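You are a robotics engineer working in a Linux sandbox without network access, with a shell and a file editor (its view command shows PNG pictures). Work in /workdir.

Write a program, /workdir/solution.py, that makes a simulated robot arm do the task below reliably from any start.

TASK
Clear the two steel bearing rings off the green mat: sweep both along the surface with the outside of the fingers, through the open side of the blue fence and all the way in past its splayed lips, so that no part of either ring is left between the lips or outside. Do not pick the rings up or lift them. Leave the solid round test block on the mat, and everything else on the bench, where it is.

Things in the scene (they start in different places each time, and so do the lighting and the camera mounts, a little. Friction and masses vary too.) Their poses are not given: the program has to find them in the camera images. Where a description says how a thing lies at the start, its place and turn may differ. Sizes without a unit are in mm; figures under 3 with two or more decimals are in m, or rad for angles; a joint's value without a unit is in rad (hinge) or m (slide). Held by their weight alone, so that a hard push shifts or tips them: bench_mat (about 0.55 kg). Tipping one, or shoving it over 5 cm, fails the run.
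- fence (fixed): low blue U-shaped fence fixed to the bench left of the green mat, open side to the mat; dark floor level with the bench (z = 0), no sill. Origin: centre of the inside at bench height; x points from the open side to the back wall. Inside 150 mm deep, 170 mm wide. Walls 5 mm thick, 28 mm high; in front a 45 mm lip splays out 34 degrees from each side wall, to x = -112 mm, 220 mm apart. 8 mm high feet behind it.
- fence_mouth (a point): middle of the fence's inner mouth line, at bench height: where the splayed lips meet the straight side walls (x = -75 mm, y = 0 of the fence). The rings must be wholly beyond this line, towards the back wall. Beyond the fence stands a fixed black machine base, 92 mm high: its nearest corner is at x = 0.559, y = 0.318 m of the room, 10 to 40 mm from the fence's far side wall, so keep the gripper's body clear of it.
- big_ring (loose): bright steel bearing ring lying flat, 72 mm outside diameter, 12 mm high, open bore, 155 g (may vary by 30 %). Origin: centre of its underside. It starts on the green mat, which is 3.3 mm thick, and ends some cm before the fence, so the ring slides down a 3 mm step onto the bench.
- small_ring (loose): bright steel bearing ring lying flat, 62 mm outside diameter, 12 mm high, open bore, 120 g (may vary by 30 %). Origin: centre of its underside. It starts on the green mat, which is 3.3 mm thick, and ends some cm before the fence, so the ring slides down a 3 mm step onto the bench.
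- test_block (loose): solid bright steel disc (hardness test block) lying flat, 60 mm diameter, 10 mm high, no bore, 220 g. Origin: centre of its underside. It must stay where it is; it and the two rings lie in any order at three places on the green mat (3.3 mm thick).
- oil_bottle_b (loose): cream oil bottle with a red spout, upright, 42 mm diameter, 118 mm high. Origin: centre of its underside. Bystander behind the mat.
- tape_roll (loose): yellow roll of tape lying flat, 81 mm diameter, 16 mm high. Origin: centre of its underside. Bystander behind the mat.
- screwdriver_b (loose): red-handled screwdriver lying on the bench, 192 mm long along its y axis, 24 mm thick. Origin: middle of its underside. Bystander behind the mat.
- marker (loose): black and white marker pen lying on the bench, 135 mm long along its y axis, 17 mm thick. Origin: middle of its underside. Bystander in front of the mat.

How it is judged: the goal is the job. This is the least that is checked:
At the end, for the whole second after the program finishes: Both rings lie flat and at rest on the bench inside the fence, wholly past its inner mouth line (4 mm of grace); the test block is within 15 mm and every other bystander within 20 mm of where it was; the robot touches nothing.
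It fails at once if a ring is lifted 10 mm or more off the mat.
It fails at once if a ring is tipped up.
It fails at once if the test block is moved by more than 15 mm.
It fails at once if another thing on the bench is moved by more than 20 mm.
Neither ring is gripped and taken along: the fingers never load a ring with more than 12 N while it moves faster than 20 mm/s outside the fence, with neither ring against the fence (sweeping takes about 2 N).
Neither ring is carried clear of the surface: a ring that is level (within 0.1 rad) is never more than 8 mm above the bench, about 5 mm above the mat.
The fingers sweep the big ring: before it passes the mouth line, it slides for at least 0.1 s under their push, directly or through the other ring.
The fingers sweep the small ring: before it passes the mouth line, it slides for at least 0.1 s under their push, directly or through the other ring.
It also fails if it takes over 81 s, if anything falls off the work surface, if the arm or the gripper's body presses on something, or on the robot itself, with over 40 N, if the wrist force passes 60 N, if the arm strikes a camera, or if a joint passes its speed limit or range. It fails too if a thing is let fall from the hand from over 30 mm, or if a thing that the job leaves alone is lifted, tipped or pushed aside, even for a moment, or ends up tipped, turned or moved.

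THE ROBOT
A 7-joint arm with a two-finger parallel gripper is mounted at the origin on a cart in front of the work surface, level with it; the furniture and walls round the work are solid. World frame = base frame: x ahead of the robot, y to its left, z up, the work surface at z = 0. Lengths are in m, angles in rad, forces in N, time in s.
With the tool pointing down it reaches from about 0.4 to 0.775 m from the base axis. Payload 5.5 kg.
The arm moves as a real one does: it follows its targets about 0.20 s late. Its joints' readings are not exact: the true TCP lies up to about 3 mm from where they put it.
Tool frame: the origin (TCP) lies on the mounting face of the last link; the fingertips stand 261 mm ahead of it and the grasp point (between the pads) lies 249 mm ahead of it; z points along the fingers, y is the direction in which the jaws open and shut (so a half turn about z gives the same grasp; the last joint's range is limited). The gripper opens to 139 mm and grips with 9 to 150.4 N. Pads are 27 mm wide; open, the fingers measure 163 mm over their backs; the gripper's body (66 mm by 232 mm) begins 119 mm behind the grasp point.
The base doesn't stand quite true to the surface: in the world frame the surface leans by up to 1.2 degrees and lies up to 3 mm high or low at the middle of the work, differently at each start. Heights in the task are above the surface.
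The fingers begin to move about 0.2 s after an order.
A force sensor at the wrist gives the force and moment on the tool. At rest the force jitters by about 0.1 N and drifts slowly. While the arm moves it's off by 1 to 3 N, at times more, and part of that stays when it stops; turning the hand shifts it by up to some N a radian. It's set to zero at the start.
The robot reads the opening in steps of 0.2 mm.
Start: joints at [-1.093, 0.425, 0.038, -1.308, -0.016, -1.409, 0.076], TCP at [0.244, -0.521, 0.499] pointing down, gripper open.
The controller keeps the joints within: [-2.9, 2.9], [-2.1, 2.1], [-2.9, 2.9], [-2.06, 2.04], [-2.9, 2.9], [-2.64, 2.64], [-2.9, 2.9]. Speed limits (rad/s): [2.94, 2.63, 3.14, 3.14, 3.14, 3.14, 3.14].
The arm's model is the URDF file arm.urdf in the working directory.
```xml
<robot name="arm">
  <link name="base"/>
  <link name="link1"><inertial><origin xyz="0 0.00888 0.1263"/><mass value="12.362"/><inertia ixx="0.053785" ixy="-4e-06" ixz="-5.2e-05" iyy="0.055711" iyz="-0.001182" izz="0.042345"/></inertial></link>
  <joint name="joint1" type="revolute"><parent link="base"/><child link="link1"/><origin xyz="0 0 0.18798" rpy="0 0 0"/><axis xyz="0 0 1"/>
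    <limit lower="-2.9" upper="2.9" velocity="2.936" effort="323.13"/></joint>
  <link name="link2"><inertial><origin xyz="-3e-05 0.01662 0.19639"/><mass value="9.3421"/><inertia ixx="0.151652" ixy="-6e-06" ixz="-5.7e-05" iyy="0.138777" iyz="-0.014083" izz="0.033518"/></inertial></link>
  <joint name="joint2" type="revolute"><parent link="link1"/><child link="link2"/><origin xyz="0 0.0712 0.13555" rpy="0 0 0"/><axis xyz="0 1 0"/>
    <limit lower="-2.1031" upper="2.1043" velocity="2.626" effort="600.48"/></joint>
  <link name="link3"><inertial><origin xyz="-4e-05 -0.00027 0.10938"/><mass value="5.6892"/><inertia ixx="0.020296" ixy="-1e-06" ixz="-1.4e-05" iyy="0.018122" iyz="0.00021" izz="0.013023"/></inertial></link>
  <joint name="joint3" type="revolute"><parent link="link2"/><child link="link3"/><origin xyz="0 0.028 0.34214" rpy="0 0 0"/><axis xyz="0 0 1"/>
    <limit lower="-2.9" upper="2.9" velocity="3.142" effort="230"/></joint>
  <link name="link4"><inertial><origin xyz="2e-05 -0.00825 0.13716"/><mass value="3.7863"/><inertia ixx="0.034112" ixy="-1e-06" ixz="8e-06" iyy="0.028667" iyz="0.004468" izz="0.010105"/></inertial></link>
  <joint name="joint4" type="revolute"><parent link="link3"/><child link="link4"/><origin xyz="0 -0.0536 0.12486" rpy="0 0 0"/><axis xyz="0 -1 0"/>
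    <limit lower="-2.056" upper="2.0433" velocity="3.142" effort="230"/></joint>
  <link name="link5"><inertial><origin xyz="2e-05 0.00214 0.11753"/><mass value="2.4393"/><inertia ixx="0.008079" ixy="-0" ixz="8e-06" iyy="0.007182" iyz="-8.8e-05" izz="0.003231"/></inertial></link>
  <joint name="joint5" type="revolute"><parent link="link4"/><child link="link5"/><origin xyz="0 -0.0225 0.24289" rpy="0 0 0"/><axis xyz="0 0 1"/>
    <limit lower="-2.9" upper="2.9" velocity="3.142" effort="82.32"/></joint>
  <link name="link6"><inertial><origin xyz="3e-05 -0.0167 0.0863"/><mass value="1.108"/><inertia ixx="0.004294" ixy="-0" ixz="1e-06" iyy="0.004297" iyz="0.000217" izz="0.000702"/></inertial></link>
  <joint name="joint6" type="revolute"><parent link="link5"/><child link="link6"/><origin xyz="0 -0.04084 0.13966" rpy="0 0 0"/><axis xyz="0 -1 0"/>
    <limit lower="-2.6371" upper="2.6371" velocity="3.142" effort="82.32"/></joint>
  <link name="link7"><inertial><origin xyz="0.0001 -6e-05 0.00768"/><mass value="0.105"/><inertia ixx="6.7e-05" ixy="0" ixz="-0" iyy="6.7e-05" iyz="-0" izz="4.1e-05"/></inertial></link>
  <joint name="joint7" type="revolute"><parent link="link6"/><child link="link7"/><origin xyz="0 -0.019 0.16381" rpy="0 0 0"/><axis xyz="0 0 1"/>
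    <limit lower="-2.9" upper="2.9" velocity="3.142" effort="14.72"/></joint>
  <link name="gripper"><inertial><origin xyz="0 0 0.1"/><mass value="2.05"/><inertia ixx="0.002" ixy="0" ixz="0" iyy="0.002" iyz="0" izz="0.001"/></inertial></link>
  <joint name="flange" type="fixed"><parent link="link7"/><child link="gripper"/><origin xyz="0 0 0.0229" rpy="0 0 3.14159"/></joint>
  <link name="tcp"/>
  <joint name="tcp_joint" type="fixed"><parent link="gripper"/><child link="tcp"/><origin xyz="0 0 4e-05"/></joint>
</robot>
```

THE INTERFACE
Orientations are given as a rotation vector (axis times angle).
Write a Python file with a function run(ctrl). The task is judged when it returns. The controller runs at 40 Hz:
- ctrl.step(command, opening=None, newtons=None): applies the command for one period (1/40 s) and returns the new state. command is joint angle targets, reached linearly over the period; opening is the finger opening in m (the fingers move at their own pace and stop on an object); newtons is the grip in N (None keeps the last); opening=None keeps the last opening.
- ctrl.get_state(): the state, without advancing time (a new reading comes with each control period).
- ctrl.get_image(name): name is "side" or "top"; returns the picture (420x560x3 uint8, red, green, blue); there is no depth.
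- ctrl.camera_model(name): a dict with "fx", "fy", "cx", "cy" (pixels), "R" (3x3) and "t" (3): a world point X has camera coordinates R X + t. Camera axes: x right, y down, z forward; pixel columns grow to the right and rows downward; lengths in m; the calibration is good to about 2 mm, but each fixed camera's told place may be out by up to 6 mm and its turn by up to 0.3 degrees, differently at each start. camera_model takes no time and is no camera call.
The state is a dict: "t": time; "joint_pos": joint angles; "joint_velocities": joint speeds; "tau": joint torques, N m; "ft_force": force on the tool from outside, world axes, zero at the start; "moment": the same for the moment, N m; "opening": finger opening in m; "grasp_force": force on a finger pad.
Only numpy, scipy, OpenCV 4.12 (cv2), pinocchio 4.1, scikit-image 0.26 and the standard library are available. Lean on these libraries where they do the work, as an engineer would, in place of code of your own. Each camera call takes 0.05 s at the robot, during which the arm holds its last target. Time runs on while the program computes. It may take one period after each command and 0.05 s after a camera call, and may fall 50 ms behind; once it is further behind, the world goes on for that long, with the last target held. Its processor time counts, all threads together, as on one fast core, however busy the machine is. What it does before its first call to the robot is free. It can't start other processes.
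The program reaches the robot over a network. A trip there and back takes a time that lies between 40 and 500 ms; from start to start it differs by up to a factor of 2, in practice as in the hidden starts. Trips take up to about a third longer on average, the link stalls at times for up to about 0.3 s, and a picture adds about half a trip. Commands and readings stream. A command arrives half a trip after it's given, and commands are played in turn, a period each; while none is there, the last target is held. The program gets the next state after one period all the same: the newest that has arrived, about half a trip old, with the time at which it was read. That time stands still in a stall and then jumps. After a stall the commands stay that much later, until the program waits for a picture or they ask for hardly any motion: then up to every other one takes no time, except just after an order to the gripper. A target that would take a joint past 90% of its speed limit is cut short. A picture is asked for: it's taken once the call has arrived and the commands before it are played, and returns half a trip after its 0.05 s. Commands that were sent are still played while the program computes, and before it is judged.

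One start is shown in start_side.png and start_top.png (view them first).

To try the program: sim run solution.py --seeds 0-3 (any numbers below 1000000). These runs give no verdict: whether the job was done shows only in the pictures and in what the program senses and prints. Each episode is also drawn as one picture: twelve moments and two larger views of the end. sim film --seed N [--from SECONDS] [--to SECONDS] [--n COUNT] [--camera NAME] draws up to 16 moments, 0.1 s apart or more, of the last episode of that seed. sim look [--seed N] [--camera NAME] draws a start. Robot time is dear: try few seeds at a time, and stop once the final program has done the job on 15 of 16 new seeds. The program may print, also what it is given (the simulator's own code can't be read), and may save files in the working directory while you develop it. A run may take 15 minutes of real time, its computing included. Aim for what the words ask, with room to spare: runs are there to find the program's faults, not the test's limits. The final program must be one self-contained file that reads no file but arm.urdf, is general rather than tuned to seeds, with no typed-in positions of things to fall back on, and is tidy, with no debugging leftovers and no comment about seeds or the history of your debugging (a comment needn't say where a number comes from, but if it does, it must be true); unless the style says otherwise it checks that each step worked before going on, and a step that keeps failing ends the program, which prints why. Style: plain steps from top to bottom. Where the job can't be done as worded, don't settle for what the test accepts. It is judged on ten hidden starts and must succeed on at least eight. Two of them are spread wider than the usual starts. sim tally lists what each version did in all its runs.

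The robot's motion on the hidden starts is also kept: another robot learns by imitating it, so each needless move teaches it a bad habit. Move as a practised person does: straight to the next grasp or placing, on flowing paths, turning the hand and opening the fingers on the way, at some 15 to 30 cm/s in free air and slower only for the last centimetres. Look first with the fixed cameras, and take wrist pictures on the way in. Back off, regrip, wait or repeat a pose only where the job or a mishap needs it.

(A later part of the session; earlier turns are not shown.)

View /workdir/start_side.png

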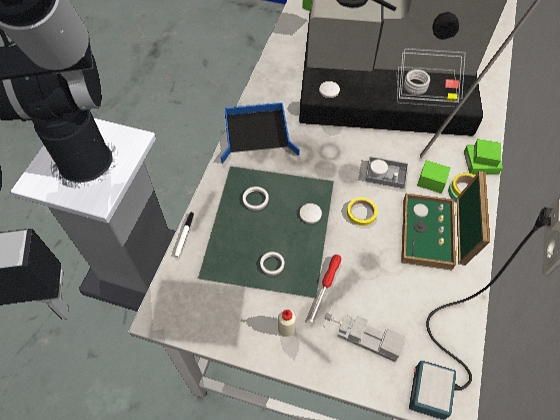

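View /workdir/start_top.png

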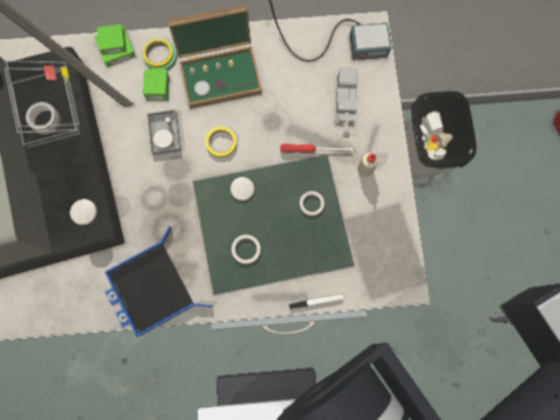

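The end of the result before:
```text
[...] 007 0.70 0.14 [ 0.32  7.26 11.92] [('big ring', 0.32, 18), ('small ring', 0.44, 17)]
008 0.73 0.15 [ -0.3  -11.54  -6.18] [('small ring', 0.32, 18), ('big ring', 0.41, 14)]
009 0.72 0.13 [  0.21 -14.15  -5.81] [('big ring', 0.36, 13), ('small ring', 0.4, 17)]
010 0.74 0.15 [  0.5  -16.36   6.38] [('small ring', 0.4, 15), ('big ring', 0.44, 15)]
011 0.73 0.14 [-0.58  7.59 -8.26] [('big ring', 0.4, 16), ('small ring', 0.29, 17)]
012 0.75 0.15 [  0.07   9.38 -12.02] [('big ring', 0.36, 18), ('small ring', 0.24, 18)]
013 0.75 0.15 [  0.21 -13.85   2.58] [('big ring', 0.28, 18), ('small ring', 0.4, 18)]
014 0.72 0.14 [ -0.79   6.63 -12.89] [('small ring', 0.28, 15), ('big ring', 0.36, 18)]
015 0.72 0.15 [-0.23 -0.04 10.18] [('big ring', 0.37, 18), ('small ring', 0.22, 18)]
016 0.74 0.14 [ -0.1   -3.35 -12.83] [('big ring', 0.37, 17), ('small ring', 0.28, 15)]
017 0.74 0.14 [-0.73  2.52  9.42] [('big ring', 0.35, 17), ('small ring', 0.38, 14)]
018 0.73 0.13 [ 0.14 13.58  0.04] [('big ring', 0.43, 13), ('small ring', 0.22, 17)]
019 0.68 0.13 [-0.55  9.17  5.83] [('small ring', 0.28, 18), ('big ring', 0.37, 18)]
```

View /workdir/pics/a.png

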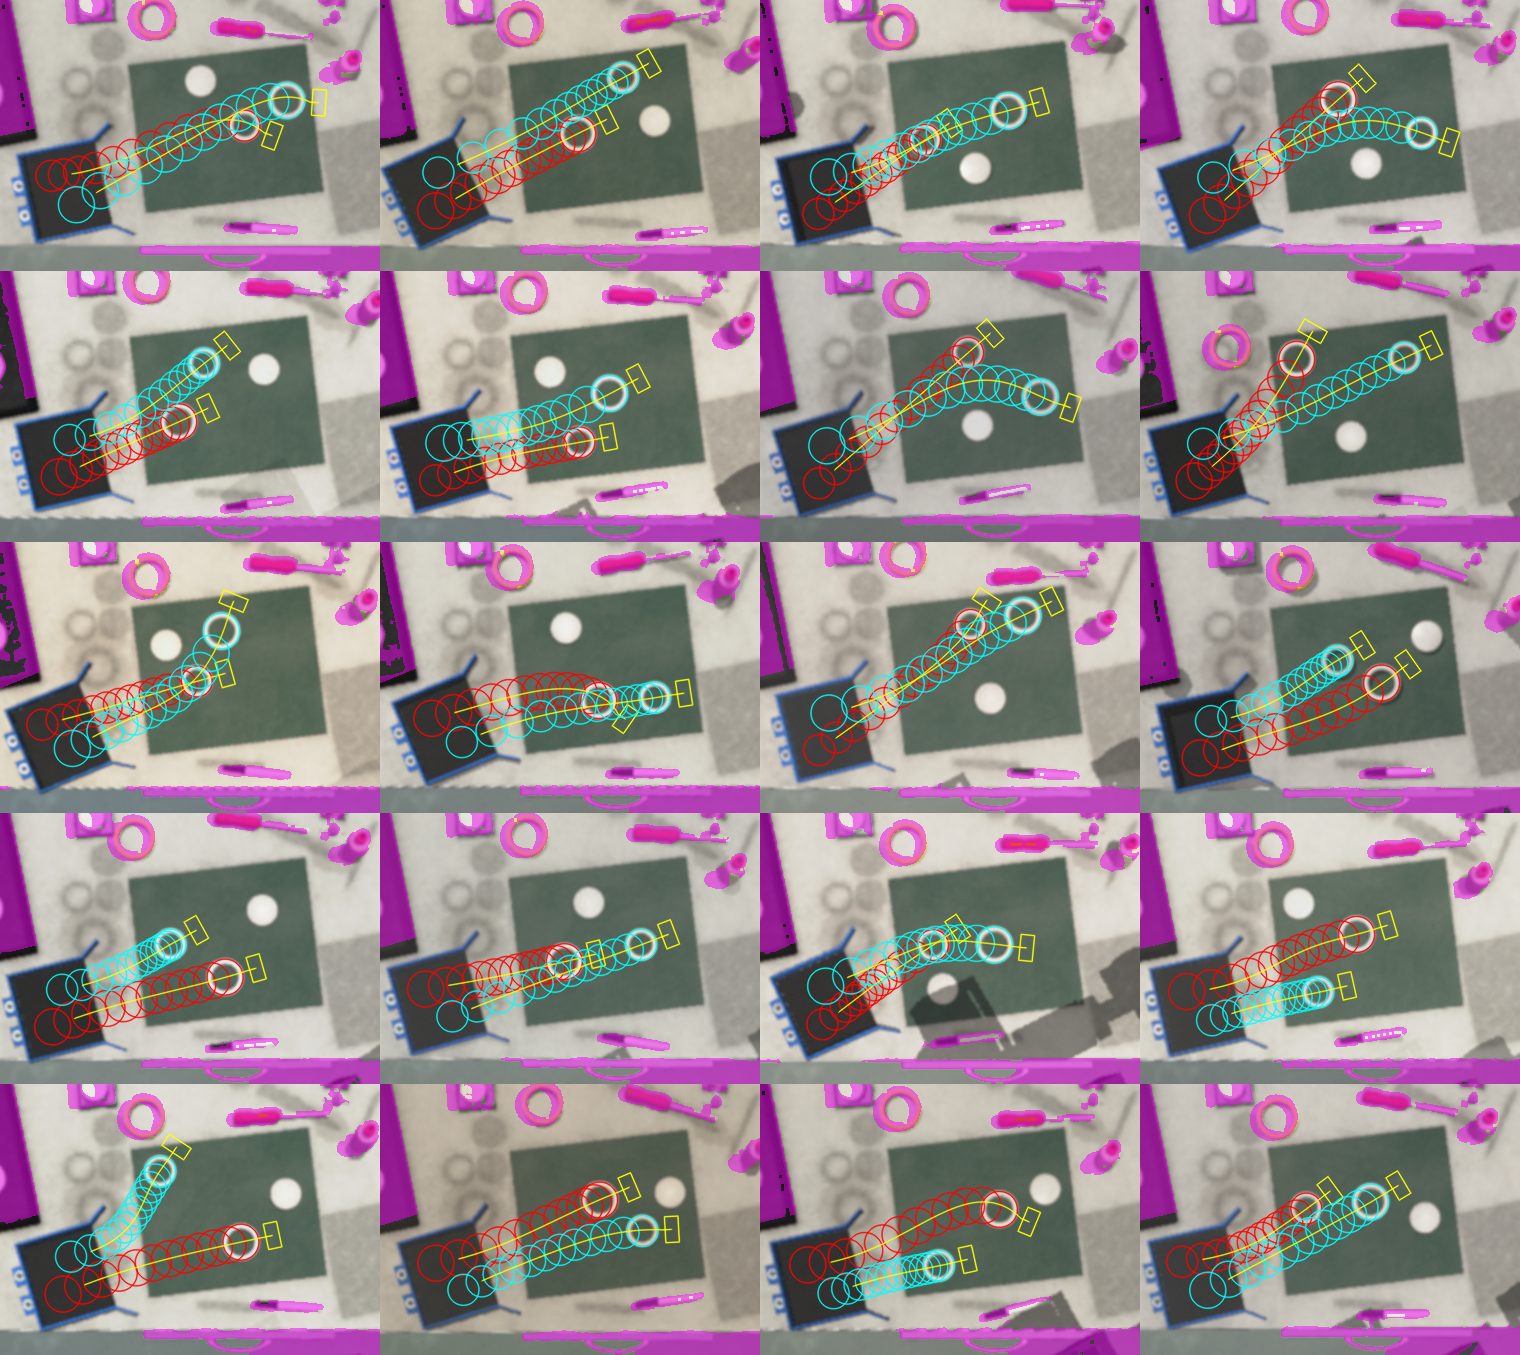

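```bash
cd /workdir; cat p_head.py p_see.py p_plan.py p_move.py > dev.py; sim run dev.py --seeds 0,3,10 2>&1 || sim run dev.py --seeds 0-1
```

```text
seed 0: ran (21.21 s, 0.43 s of it while the program computed)
  peaks (forces smoothed over 0.04 s; joint_speed as a share of its limit): {'wrist_N': 20.64, 'joint_speed': 0.3}
  printed:
      touch 1.5 6.0583 0.0033
      confirm small ring 0.36 [ 18. -27.]
      goal [ 23. -36.] False 14 10.3667
      confirm big ring 0.4 [-18.  25.]
      goal [-14.  31.] False 15 18.2083
      confirm big ring 0.01 [-462.  -74.]
      confirm small ring 0.07 [-381.  -61.]
    /workdir/data/run_8edb04.pkl
seed 3: ran (22.36 s, 0.55 s of it while the program computed)
  peaks (forces smoothed over 0.04 s; joint_speed as a share of its limit): {'wrist_N': 15.13, 'joint_speed': 0.19}
  printed:
      touch -4.1 8.2167 0.0033
      confirm big ring 0.24 [ 5. 32.]
      goal [18. 31.] False 18 11.9417
      confirm small ring 0.56 [-33. -37.]
      goal [-19. -36.] True 17 19.325
      confirm big ring 0.03 [-316.  -98.]
      confirm small ring 0.74 [-28. -35.]
    /workdir/data/run_f754aa.pkl
seed 10: ran (22.2 s, 0.52 s of it while the program computed)
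  peaks (forces smoothed over 0.04 s; joint_speed as a share of its limit): {'wrist_N': 12.87, 'joint_speed': 0.25}
  printed:
      touch 1.0 7.3833 0.0033
      confirm small ring 0.43 [21. 21.]
      goal [23. 36.] True 15 11.4667
      confirm big ring 0.58 [-15. -32.]
      goal [-14. -31.] True 15 19.0917
      confirm big ring 0.75 [-13. -32.]
      confirm small ring 0.74 [22. 35.]
    /workdir/data/run_b7a311.pkl
seed 0 drawn, picture: /workdir/pics/film_29_0.png
seed 3 drawn, picture: /workdir/pics/film_29_3.png
seed 10 drawn, picture: /workdir/pics/film_29_10.png
3 run
```

View /workdir/pics/film_29_3.png

```bash
cd /workdir; cat > t_log.py <<'E'
import pickle,sys,numpy as np,cv2
np.set_printoptions(precision=1,suppress=True,linewidth=170)
rows=[]
for h in sys.argv[1:]:
    L,I=pickle.load(open(f'data/run_{h}.pkl','rb'))
    rows.append(np.hstack([cv2.resize(i[60:190,190:350],None,fx=3,fy=3,interpolation=cv2.INTER_CUBIC) for i in I[:3]]))
cv2.imwrite('pics/a.png',np.vstack(rows)[...,::-1])
for l in L[::8]:print(f"{l[0]:.2f}",l[1:4]*1000,f"{l[4]:.2f}",l[5:8]*1000,l[9:12],f"{l[12]*1000:.1f}")
E
python t_log.py 8edb04 b7a311 f754aa
```

View /workdir/pics/a.png

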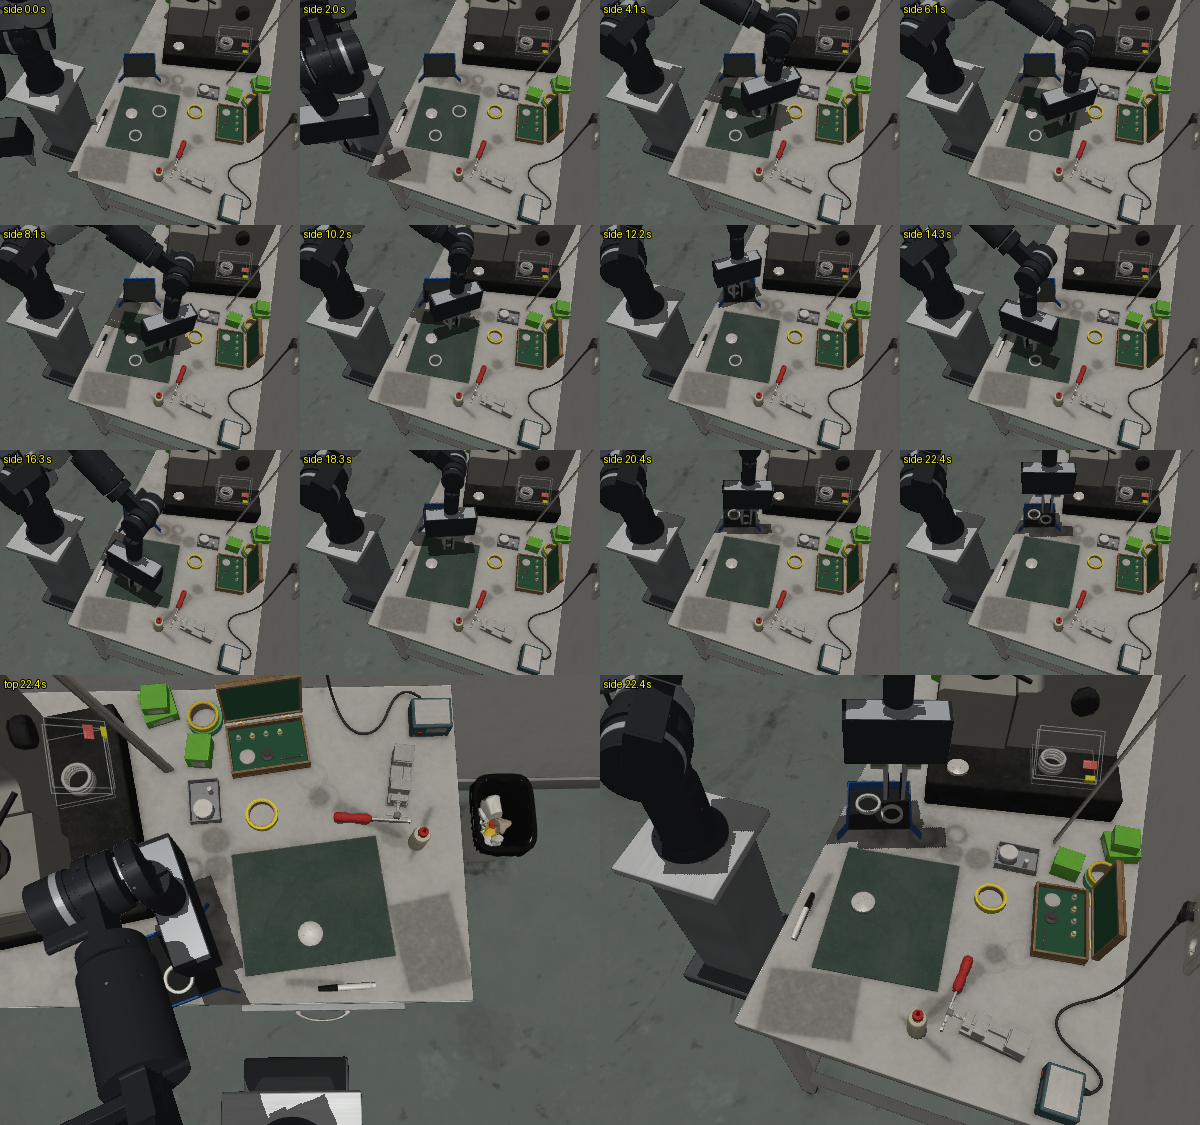

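```text
0.90 [ 243.7 -520.4  238.1] -1.13 [ 243.7 -520.4  238.1] [-0.  0.  0.] 138.7
1.09 [ 247.7 -516.1  237.5] -1.13 [ 243.7 -520.4  238.2] [ 0.1 -0.1 -0.2] 138.7
1.29 [ 269.  -493.2  234.3] -1.12 [ 244.5 -519.1  237.8] [-0.8 -0.8 -0.4] 113.9
1.50 [ 305.3 -454.1  228.9] -1.09 [ 257.4 -505.2  235.4] [-1.7 -1.2 -0.9] 53.8
1.68 [ 343.2 -413.3  223.2] -1.07 [ 284.2 -477.3  232.4] [ 0.5 -0.6  0.4] 28.7
1.89 [ 381.1 -372.5  217.6] -1.04 [ 322.7 -436.6  227.4] [ 0.5 -0.9 -1.9] 28.1
2.10 [ 418.9 -331.7  211.9] -1.02 [ 362.  -394.3  221.6] [-1.2 -0.4  0. ] 28.1
2.29 [ 456.8 -290.8  206.2] -0.99 [ 398.3 -355.2  216.7] [ 0.9 -0.2  0. ] 28.1
2.48 [ 494.7 -250.   200.5] -0.97 [ 432.6 -317.4  212.1] [-0.4 -0.4 -0.3] 28.1
2.70 [ 532.6 -209.2  194.9] -0.95 [ 474.9 -271.   205.4] [ 0.6  0.1 -1.6] 28.1
2.89 [ 570.5 -168.4  189.2] -0.92 [ 512.  -232.1  200. ] [-0.5 -0.1 -1.2] 28.1
3.09 [ 608.4 -127.6  183.5] -0.90 [ 549.9 -191.3  194.5] [-2.3 -0.8 -0.9] 28.1
3.28 [646.2 -86.8 177.5] -0.87 [ 586.2 -152.   189.2] [ 1.1 -0.4 -0.5] 28.1
3.48 [677.4 -53.2 159.5] -0.85 [ 624.1 -111.1  183.7] [-0.3  0.4  0.4] 28.1
3.67 [684.3 -45.8 109.4] -0.85 [659.1 -73.1 174.1] [0.5 0.8 1.2] 28.1
3.90 [684.4 -45.6  55.4] -0.85 [680.8 -48.3 135.6] [1.2 0.7 0.8] 28.1
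4.08 [684.4 -45.6  22.8] -0.85 [684.8 -44.9  89.5] [-0.1  0.3 -0.2] 28.1
4.29 [684.4 -45.6  16.1] -0.85 [684.5 -44.4  42.9] [ 0.7 -0.1 -1.2] 28.1
4.49 [684.4 -45.6  16.1] -0.85 [684.3 -44.5  21.7] [-0.3  0.1 -1. ] 28.1
4.68 [684.4 -45.6  16.1] -0.85 [685.1 -44.6  18.3] [-0.1  0.1 -0.4] 28.1
4.89 [684.4 -45.6  16. ] -0.85 [684.9 -45.2  17.1] [-0.2  0.4 -0.3] 28.1
5.09 [684.4 -45.6  15.2] -0.85 [684.6 -45.5  16.3] [-0.  -0.2 -0.4] 28.1
5.30 [684.4 -45.6  14.5] -0.85 [684.5 -45.6  15.6] [-0.   0.1 -0.7] 28.1
5.48 [684.4 -45.6  13.8] -0.85 [684.4 -45.6  14.9] [ 0.  -0.1 -0.4] 28.1
5.70 [684.4 -45.6  13. ] -0.85 [684.4 -45.6  14.1] [ 0.1  0.1 -0.4] 28.1
5.89 [684.4 -45.6  12.3] -0.85 [684.4 -45.6  13.4] [ 0.1  0.1 -0.4] 28.1
6.08 [684.4 -45.6  11.6] -0.85 [684.4 -45.6  12.7] [ 0.   0.1 -0.5] 28.1
6.28 [684.4 -45.6  10.9] -0.85 [684.4 -45.6  12. ] [ 0.1  0.  -0.2] 28.1
6.49 [684.4 -45.6  10.1] -0.85 [684.4 -45.6  11.2] [-0.  -0.  -0.2] 28.1
6.69 [684.4 -45.6   9.4] -0.85 [684.4 -45.6  10.4] [-0.1  0.3  0. ] 28.1
6.89 [684.4 -45.6   8.6] -0.85 [684.4 -45.6   9.7] [-0.1 -0.  -0.3] 28.1
7.10 [684.4 -45.6   7.8] -0.85 [684.4 -45.6   8.9] [-0.2 -0.2 -0.2] 28.1
7.30 [684.4 -45.6   7.2] -0.85 [684.5 -45.6   8.2] [-0.1 -0.3 -0.4] 28.1
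7.47 [684.4 -45.6   6.5] -0.85 [684.4 -45.6   7.6] [-0.2 -0.2 -0.5] 28.1
7.70 [684.4 -45.6   5.8] -0.85 [684.5 -45.7   6.9] [-0.1 -0.3 -0.2] 28.1
7.90 [684.4 -45.6   5. ] -0.85 [684.4 -45.7   6.1] [-0.2 -0.2 -0.2] 28.1
8.10 [684.4 -45.6   4.2] -0.85 [684.4 -45.7   5.3] [-0.1 -0.2 -0.3] 28.1
8.29 [684.4 -45.6   3.9] -0.85 [684.5 -45.7   5. ] [-2.5  0.3  7.2] 28.1
8.49 [683.1 -44.1   7.7] -0.85 [684.5 -45.7   4.9] [-4.6  1.  13.9] 27.9
8.68 [676.6 -36.8   7.8] -0.85 [684.4 -45.7   5. ] [ 3.5 -0.   5.2] 28.1
8.89 [670.  -29.3   7.7] -0.85 [678.5 -41.5   5.8] [ 0.  -0.5 -0.7] 28.1
9.09 [661.2 -19.4   7.5] -0.85 [673.3 -33.5   7.7] [ 0.2  0.  -0.3] 28.1
9.30 [646.   -2.1   7.2] -0.85 [665.6 -24.5   7.4] [ 0.5 -1.1  0.7] 28.1
9.47 [628.8  17.3   6.8] -0.85 [654.9 -12.7   7. ] [ 0.4 -1.5  0.2] 28.1
9.69 [611.5  36.8   6.4] -0.85 [637.8   7.6   7.3] [ 0.1 -1.1 -0. ] 28.1
9.88 [594.3  56.3   6.1] -0.85 [621.5  26.2   7. ] [ 0.8 -0.9  0.3] 28.1
10.09 [577.1  75.8   5.7] -0.85 [603.6  46.3   6.4] [ 0.6 -0.3 -0.1] 28.1
10.28 [559.9  95.2   5.3] -0.85 [587.1  64.9   6. ] [ 0.3 -1.5  0.6] 28.1
10.48 [542.7 114.7   5. ] -0.85 [570.4  83.7   5.6] [-0.3 -0.5 -0.2] 28.1
10.70 [525.4 134.2   4.6] -0.85 [551.8 104.6   5.1] [ 0.5 -0.5 -1. ] 28.1
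10.90 [508.3 153.6   3.5] -0.85 [534.6 124.1   4.8] [-0.2 -0.7 -0.6] 28.1
11.07 [491.1 173.1   2.1] -0.85 [519.7 141.2   4.4] [ 0.2 -0.  -0.4] 28.1
11.29 [473.9 192.6   1.7] -0.85 [501.7 161.4   2.8] [-0.9 -0.1 -0.4] 28.1
11.48 [456.7 211.9   1.3] -0.85 [488.7 175.7   1.8] [-0.3 -0.7 -0.3] 28.1
11.68 [444.6 225.6   1.1] -0.85 [472.2 194.6   1.7] [ 0.4 -0.5 -0.7] 28.1
11.90 [441.4 229.3   1. ] -0.85 [454.6 214.7   1.4] [ 0.5  0.1 -0.3] 28.1
12.34 [442.1 228.5   1.8] -0.85 [442.  228.5   0.9] [ 0.4 -0.8  0.2] 28.1
12.55 [451.5 217.9  17.1] -0.85 [441.9 228.7   1.1] [-0.3 -0.2 -0.9] 28.1
12.75 [462.  200.8  48.2] -0.86 [446.  223.    8.8] [-0.1 -0.  -2. ] 28.1
12.95 [472.4 156.7  51.5] -0.97 [457.6 210.1  35. ] [1.1 1.5 0.7] 28.1
13.13 [484.4 102.8  52.1] -1.10 [468.3 182.7  49.7] [0.1 0.9 0.9] 28.1
13.34 [496.3  48.8  52.7] -1.23 [480.1 133.3  52.7] [-0.7 -0.3  1.6] 28.1
13.53 [508.3  -5.1  53.2] -1.36 [490.2  84.4  53.5] [-0.4 -1.1 -2.6] 28.1
13.74 [520.3 -59.   53.8] -1.50 [503.6  26.2  55.3] [-0.3 -1.   0.4] 28.1
13.95 [ 532.3 -112.9   54.4] -1.63 [515.9 -29.8  55.8] [-0.6 -0.2 -0.2] 28.1
14.13 [ 544.2 -166.8   55. ] -1.76 [526.8 -79.   56.3] [-1.7  0.8 -0. ] 28.1
14.33 [ 553.6 -208.9   54. ] -1.86 [ 538.8 -133.    57. ] [ 0.7 -0.2 -0.2] 28.1
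14.55 [ 556.  -219.6   27.8] -1.89 [ 550.2 -187.    56.6] [ 0.  -1.4  0.1] 28.1
14.75 [ 556.  -219.7    6.9] -1.89 [ 554.7 -213.6   42.6] [-0.2 -0.5  0.3] 28.1
14.93 [ 556.  -219.7    5.5] -1.89 [ 555.6 -217.3   17.9] [-0.7 -0.6 -1.3] 28.1
14.93 [ 557.2 -215.9    5.6] -1.89 [ 555.6 -217.3   17.9] [-0.7 -0.6 -1.3] 28.1
15.34 [ 560.3 -206.5    5.6] -1.89 [ 556.8 -219.3    6.9] [ 0.  -0.3 -0.1] 28.1
15.54 [ 563.7 -197.     5.7] -1.88 [ 556.7 -217.9    6. ] [ 0.1 -1.  -0.6] 28.1
15.75 [ 568.9 -183.1    5.8] -1.86 [ 559.5 -208.9    5.5] [ 0.2 -0.4 -0.4] 28.1
15.93 [ 577.1 -160.3    5.9] -1.81 [ 562.6 -199.8    5.4] [ 0.1 -0.7 -0.1] 28.1
16.13 [ 585. -136.    6.] -1.74 [ 566.9 -187.4    5.5] [-0.7 -1.2 -0.8] 28.1
16.35 [ 591.9 -111.7    6.2] -1.65 [ 575.7 -165.4    6. ] [-0.3 -1.  -0.7] 28.1
16.55 [597.  -87.4   6.2] -1.54 [ 583.5 -141.4    6. ] [ 0.3 -0.9 -0.4] 28.1
16.74 [599.7 -63.    6.3] -1.42 [ 590.1 -118.3    6.1] [ 0.1 -1.2 -0.4] 28.1
16.95 [599.1 -38.2   6.2] -1.31 [595.9 -93.2   6.2] [-0.2  0.1  0.4] 28.1
17.14 [594.8 -13.3   6.1] -1.23 [599.2 -69.8   6.2] [ 0.4 -0.  -1.1] 28.1
17.34 [587.4  11.4   6. ] -1.18 [598.5 -45.1   5. ] [-0.3 -0.7 -0.6] 28.1
17.54 [578.   35.6   5.8] -1.15 [595.5 -20.2   5.4] [-0.4 -0.6 -0.9] 28.1
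17.74 [567.5  59.4   5.5] -1.15 [589.4   4.5   6.1] [ 0.7 -0.8 -0.2] 28.1
17.93 [556.7  83.    5.3] -1.15 [581.   27.7   5.9] [ 0.1 -0.  -0.6] 28.1
18.15 [545.8 106.6   5. ] -1.16 [570.1  53.7   5.7] [ 0.7 -1.4 -0.1] 28.1
18.33 [535.1 130.3   4.8] -1.17 [560.3  75.5   5.5] [0.1 0.5 0.6] 28.1
18.55 [524.7 154.    3.4] -1.19 [548.5 101.1   5.1] [ 0.9  0.3 -0.6] 28.1
18.75 [514.5 177.9   2.5] -1.20 [537.8 124.8   4.9] [-0.2 -0.2 -0.9] 28.1
18.95 [505.4 200.5   2.3] -1.21 [527.4 148.5   3.9] [ 0.6 -0.2  0.4] 28.1
19.15 [500.7 212.3   2.2] -1.22 [517.1 172.3   2.7] [ 0.5 -0.3 -0.6] 28.1
19.67 [500.2 213.7   2.2] -1.22 [500.9 212.2   2.3] [ 0.1 -0.   0.1] 28.1
19.88 [501.7 209.5   6.1] -1.22 [500.5 213.2   2.4] [ 0.3 -0.3  0.1] 28.1
20.09 [505.4 199.3  35. ] -1.22 [500.3 212.6   2.8] [-0.1  0.7 -1.6] 28.1
20.28 [507.7 193.   88.1] -1.22 [502.1 204.   17.2] [-0.4 -0.4 -2.7] 28.1
20.49 [509.6 187.7 133.3] -1.22 [506.7 196.5  61.1] [-0.8 -0.7  0.3] 28.1
20.69 [510.4 185.6 151.4] -1.22 [510.3 191.1 111.4] [-1.3 -1.1  0.5] 28.1
```

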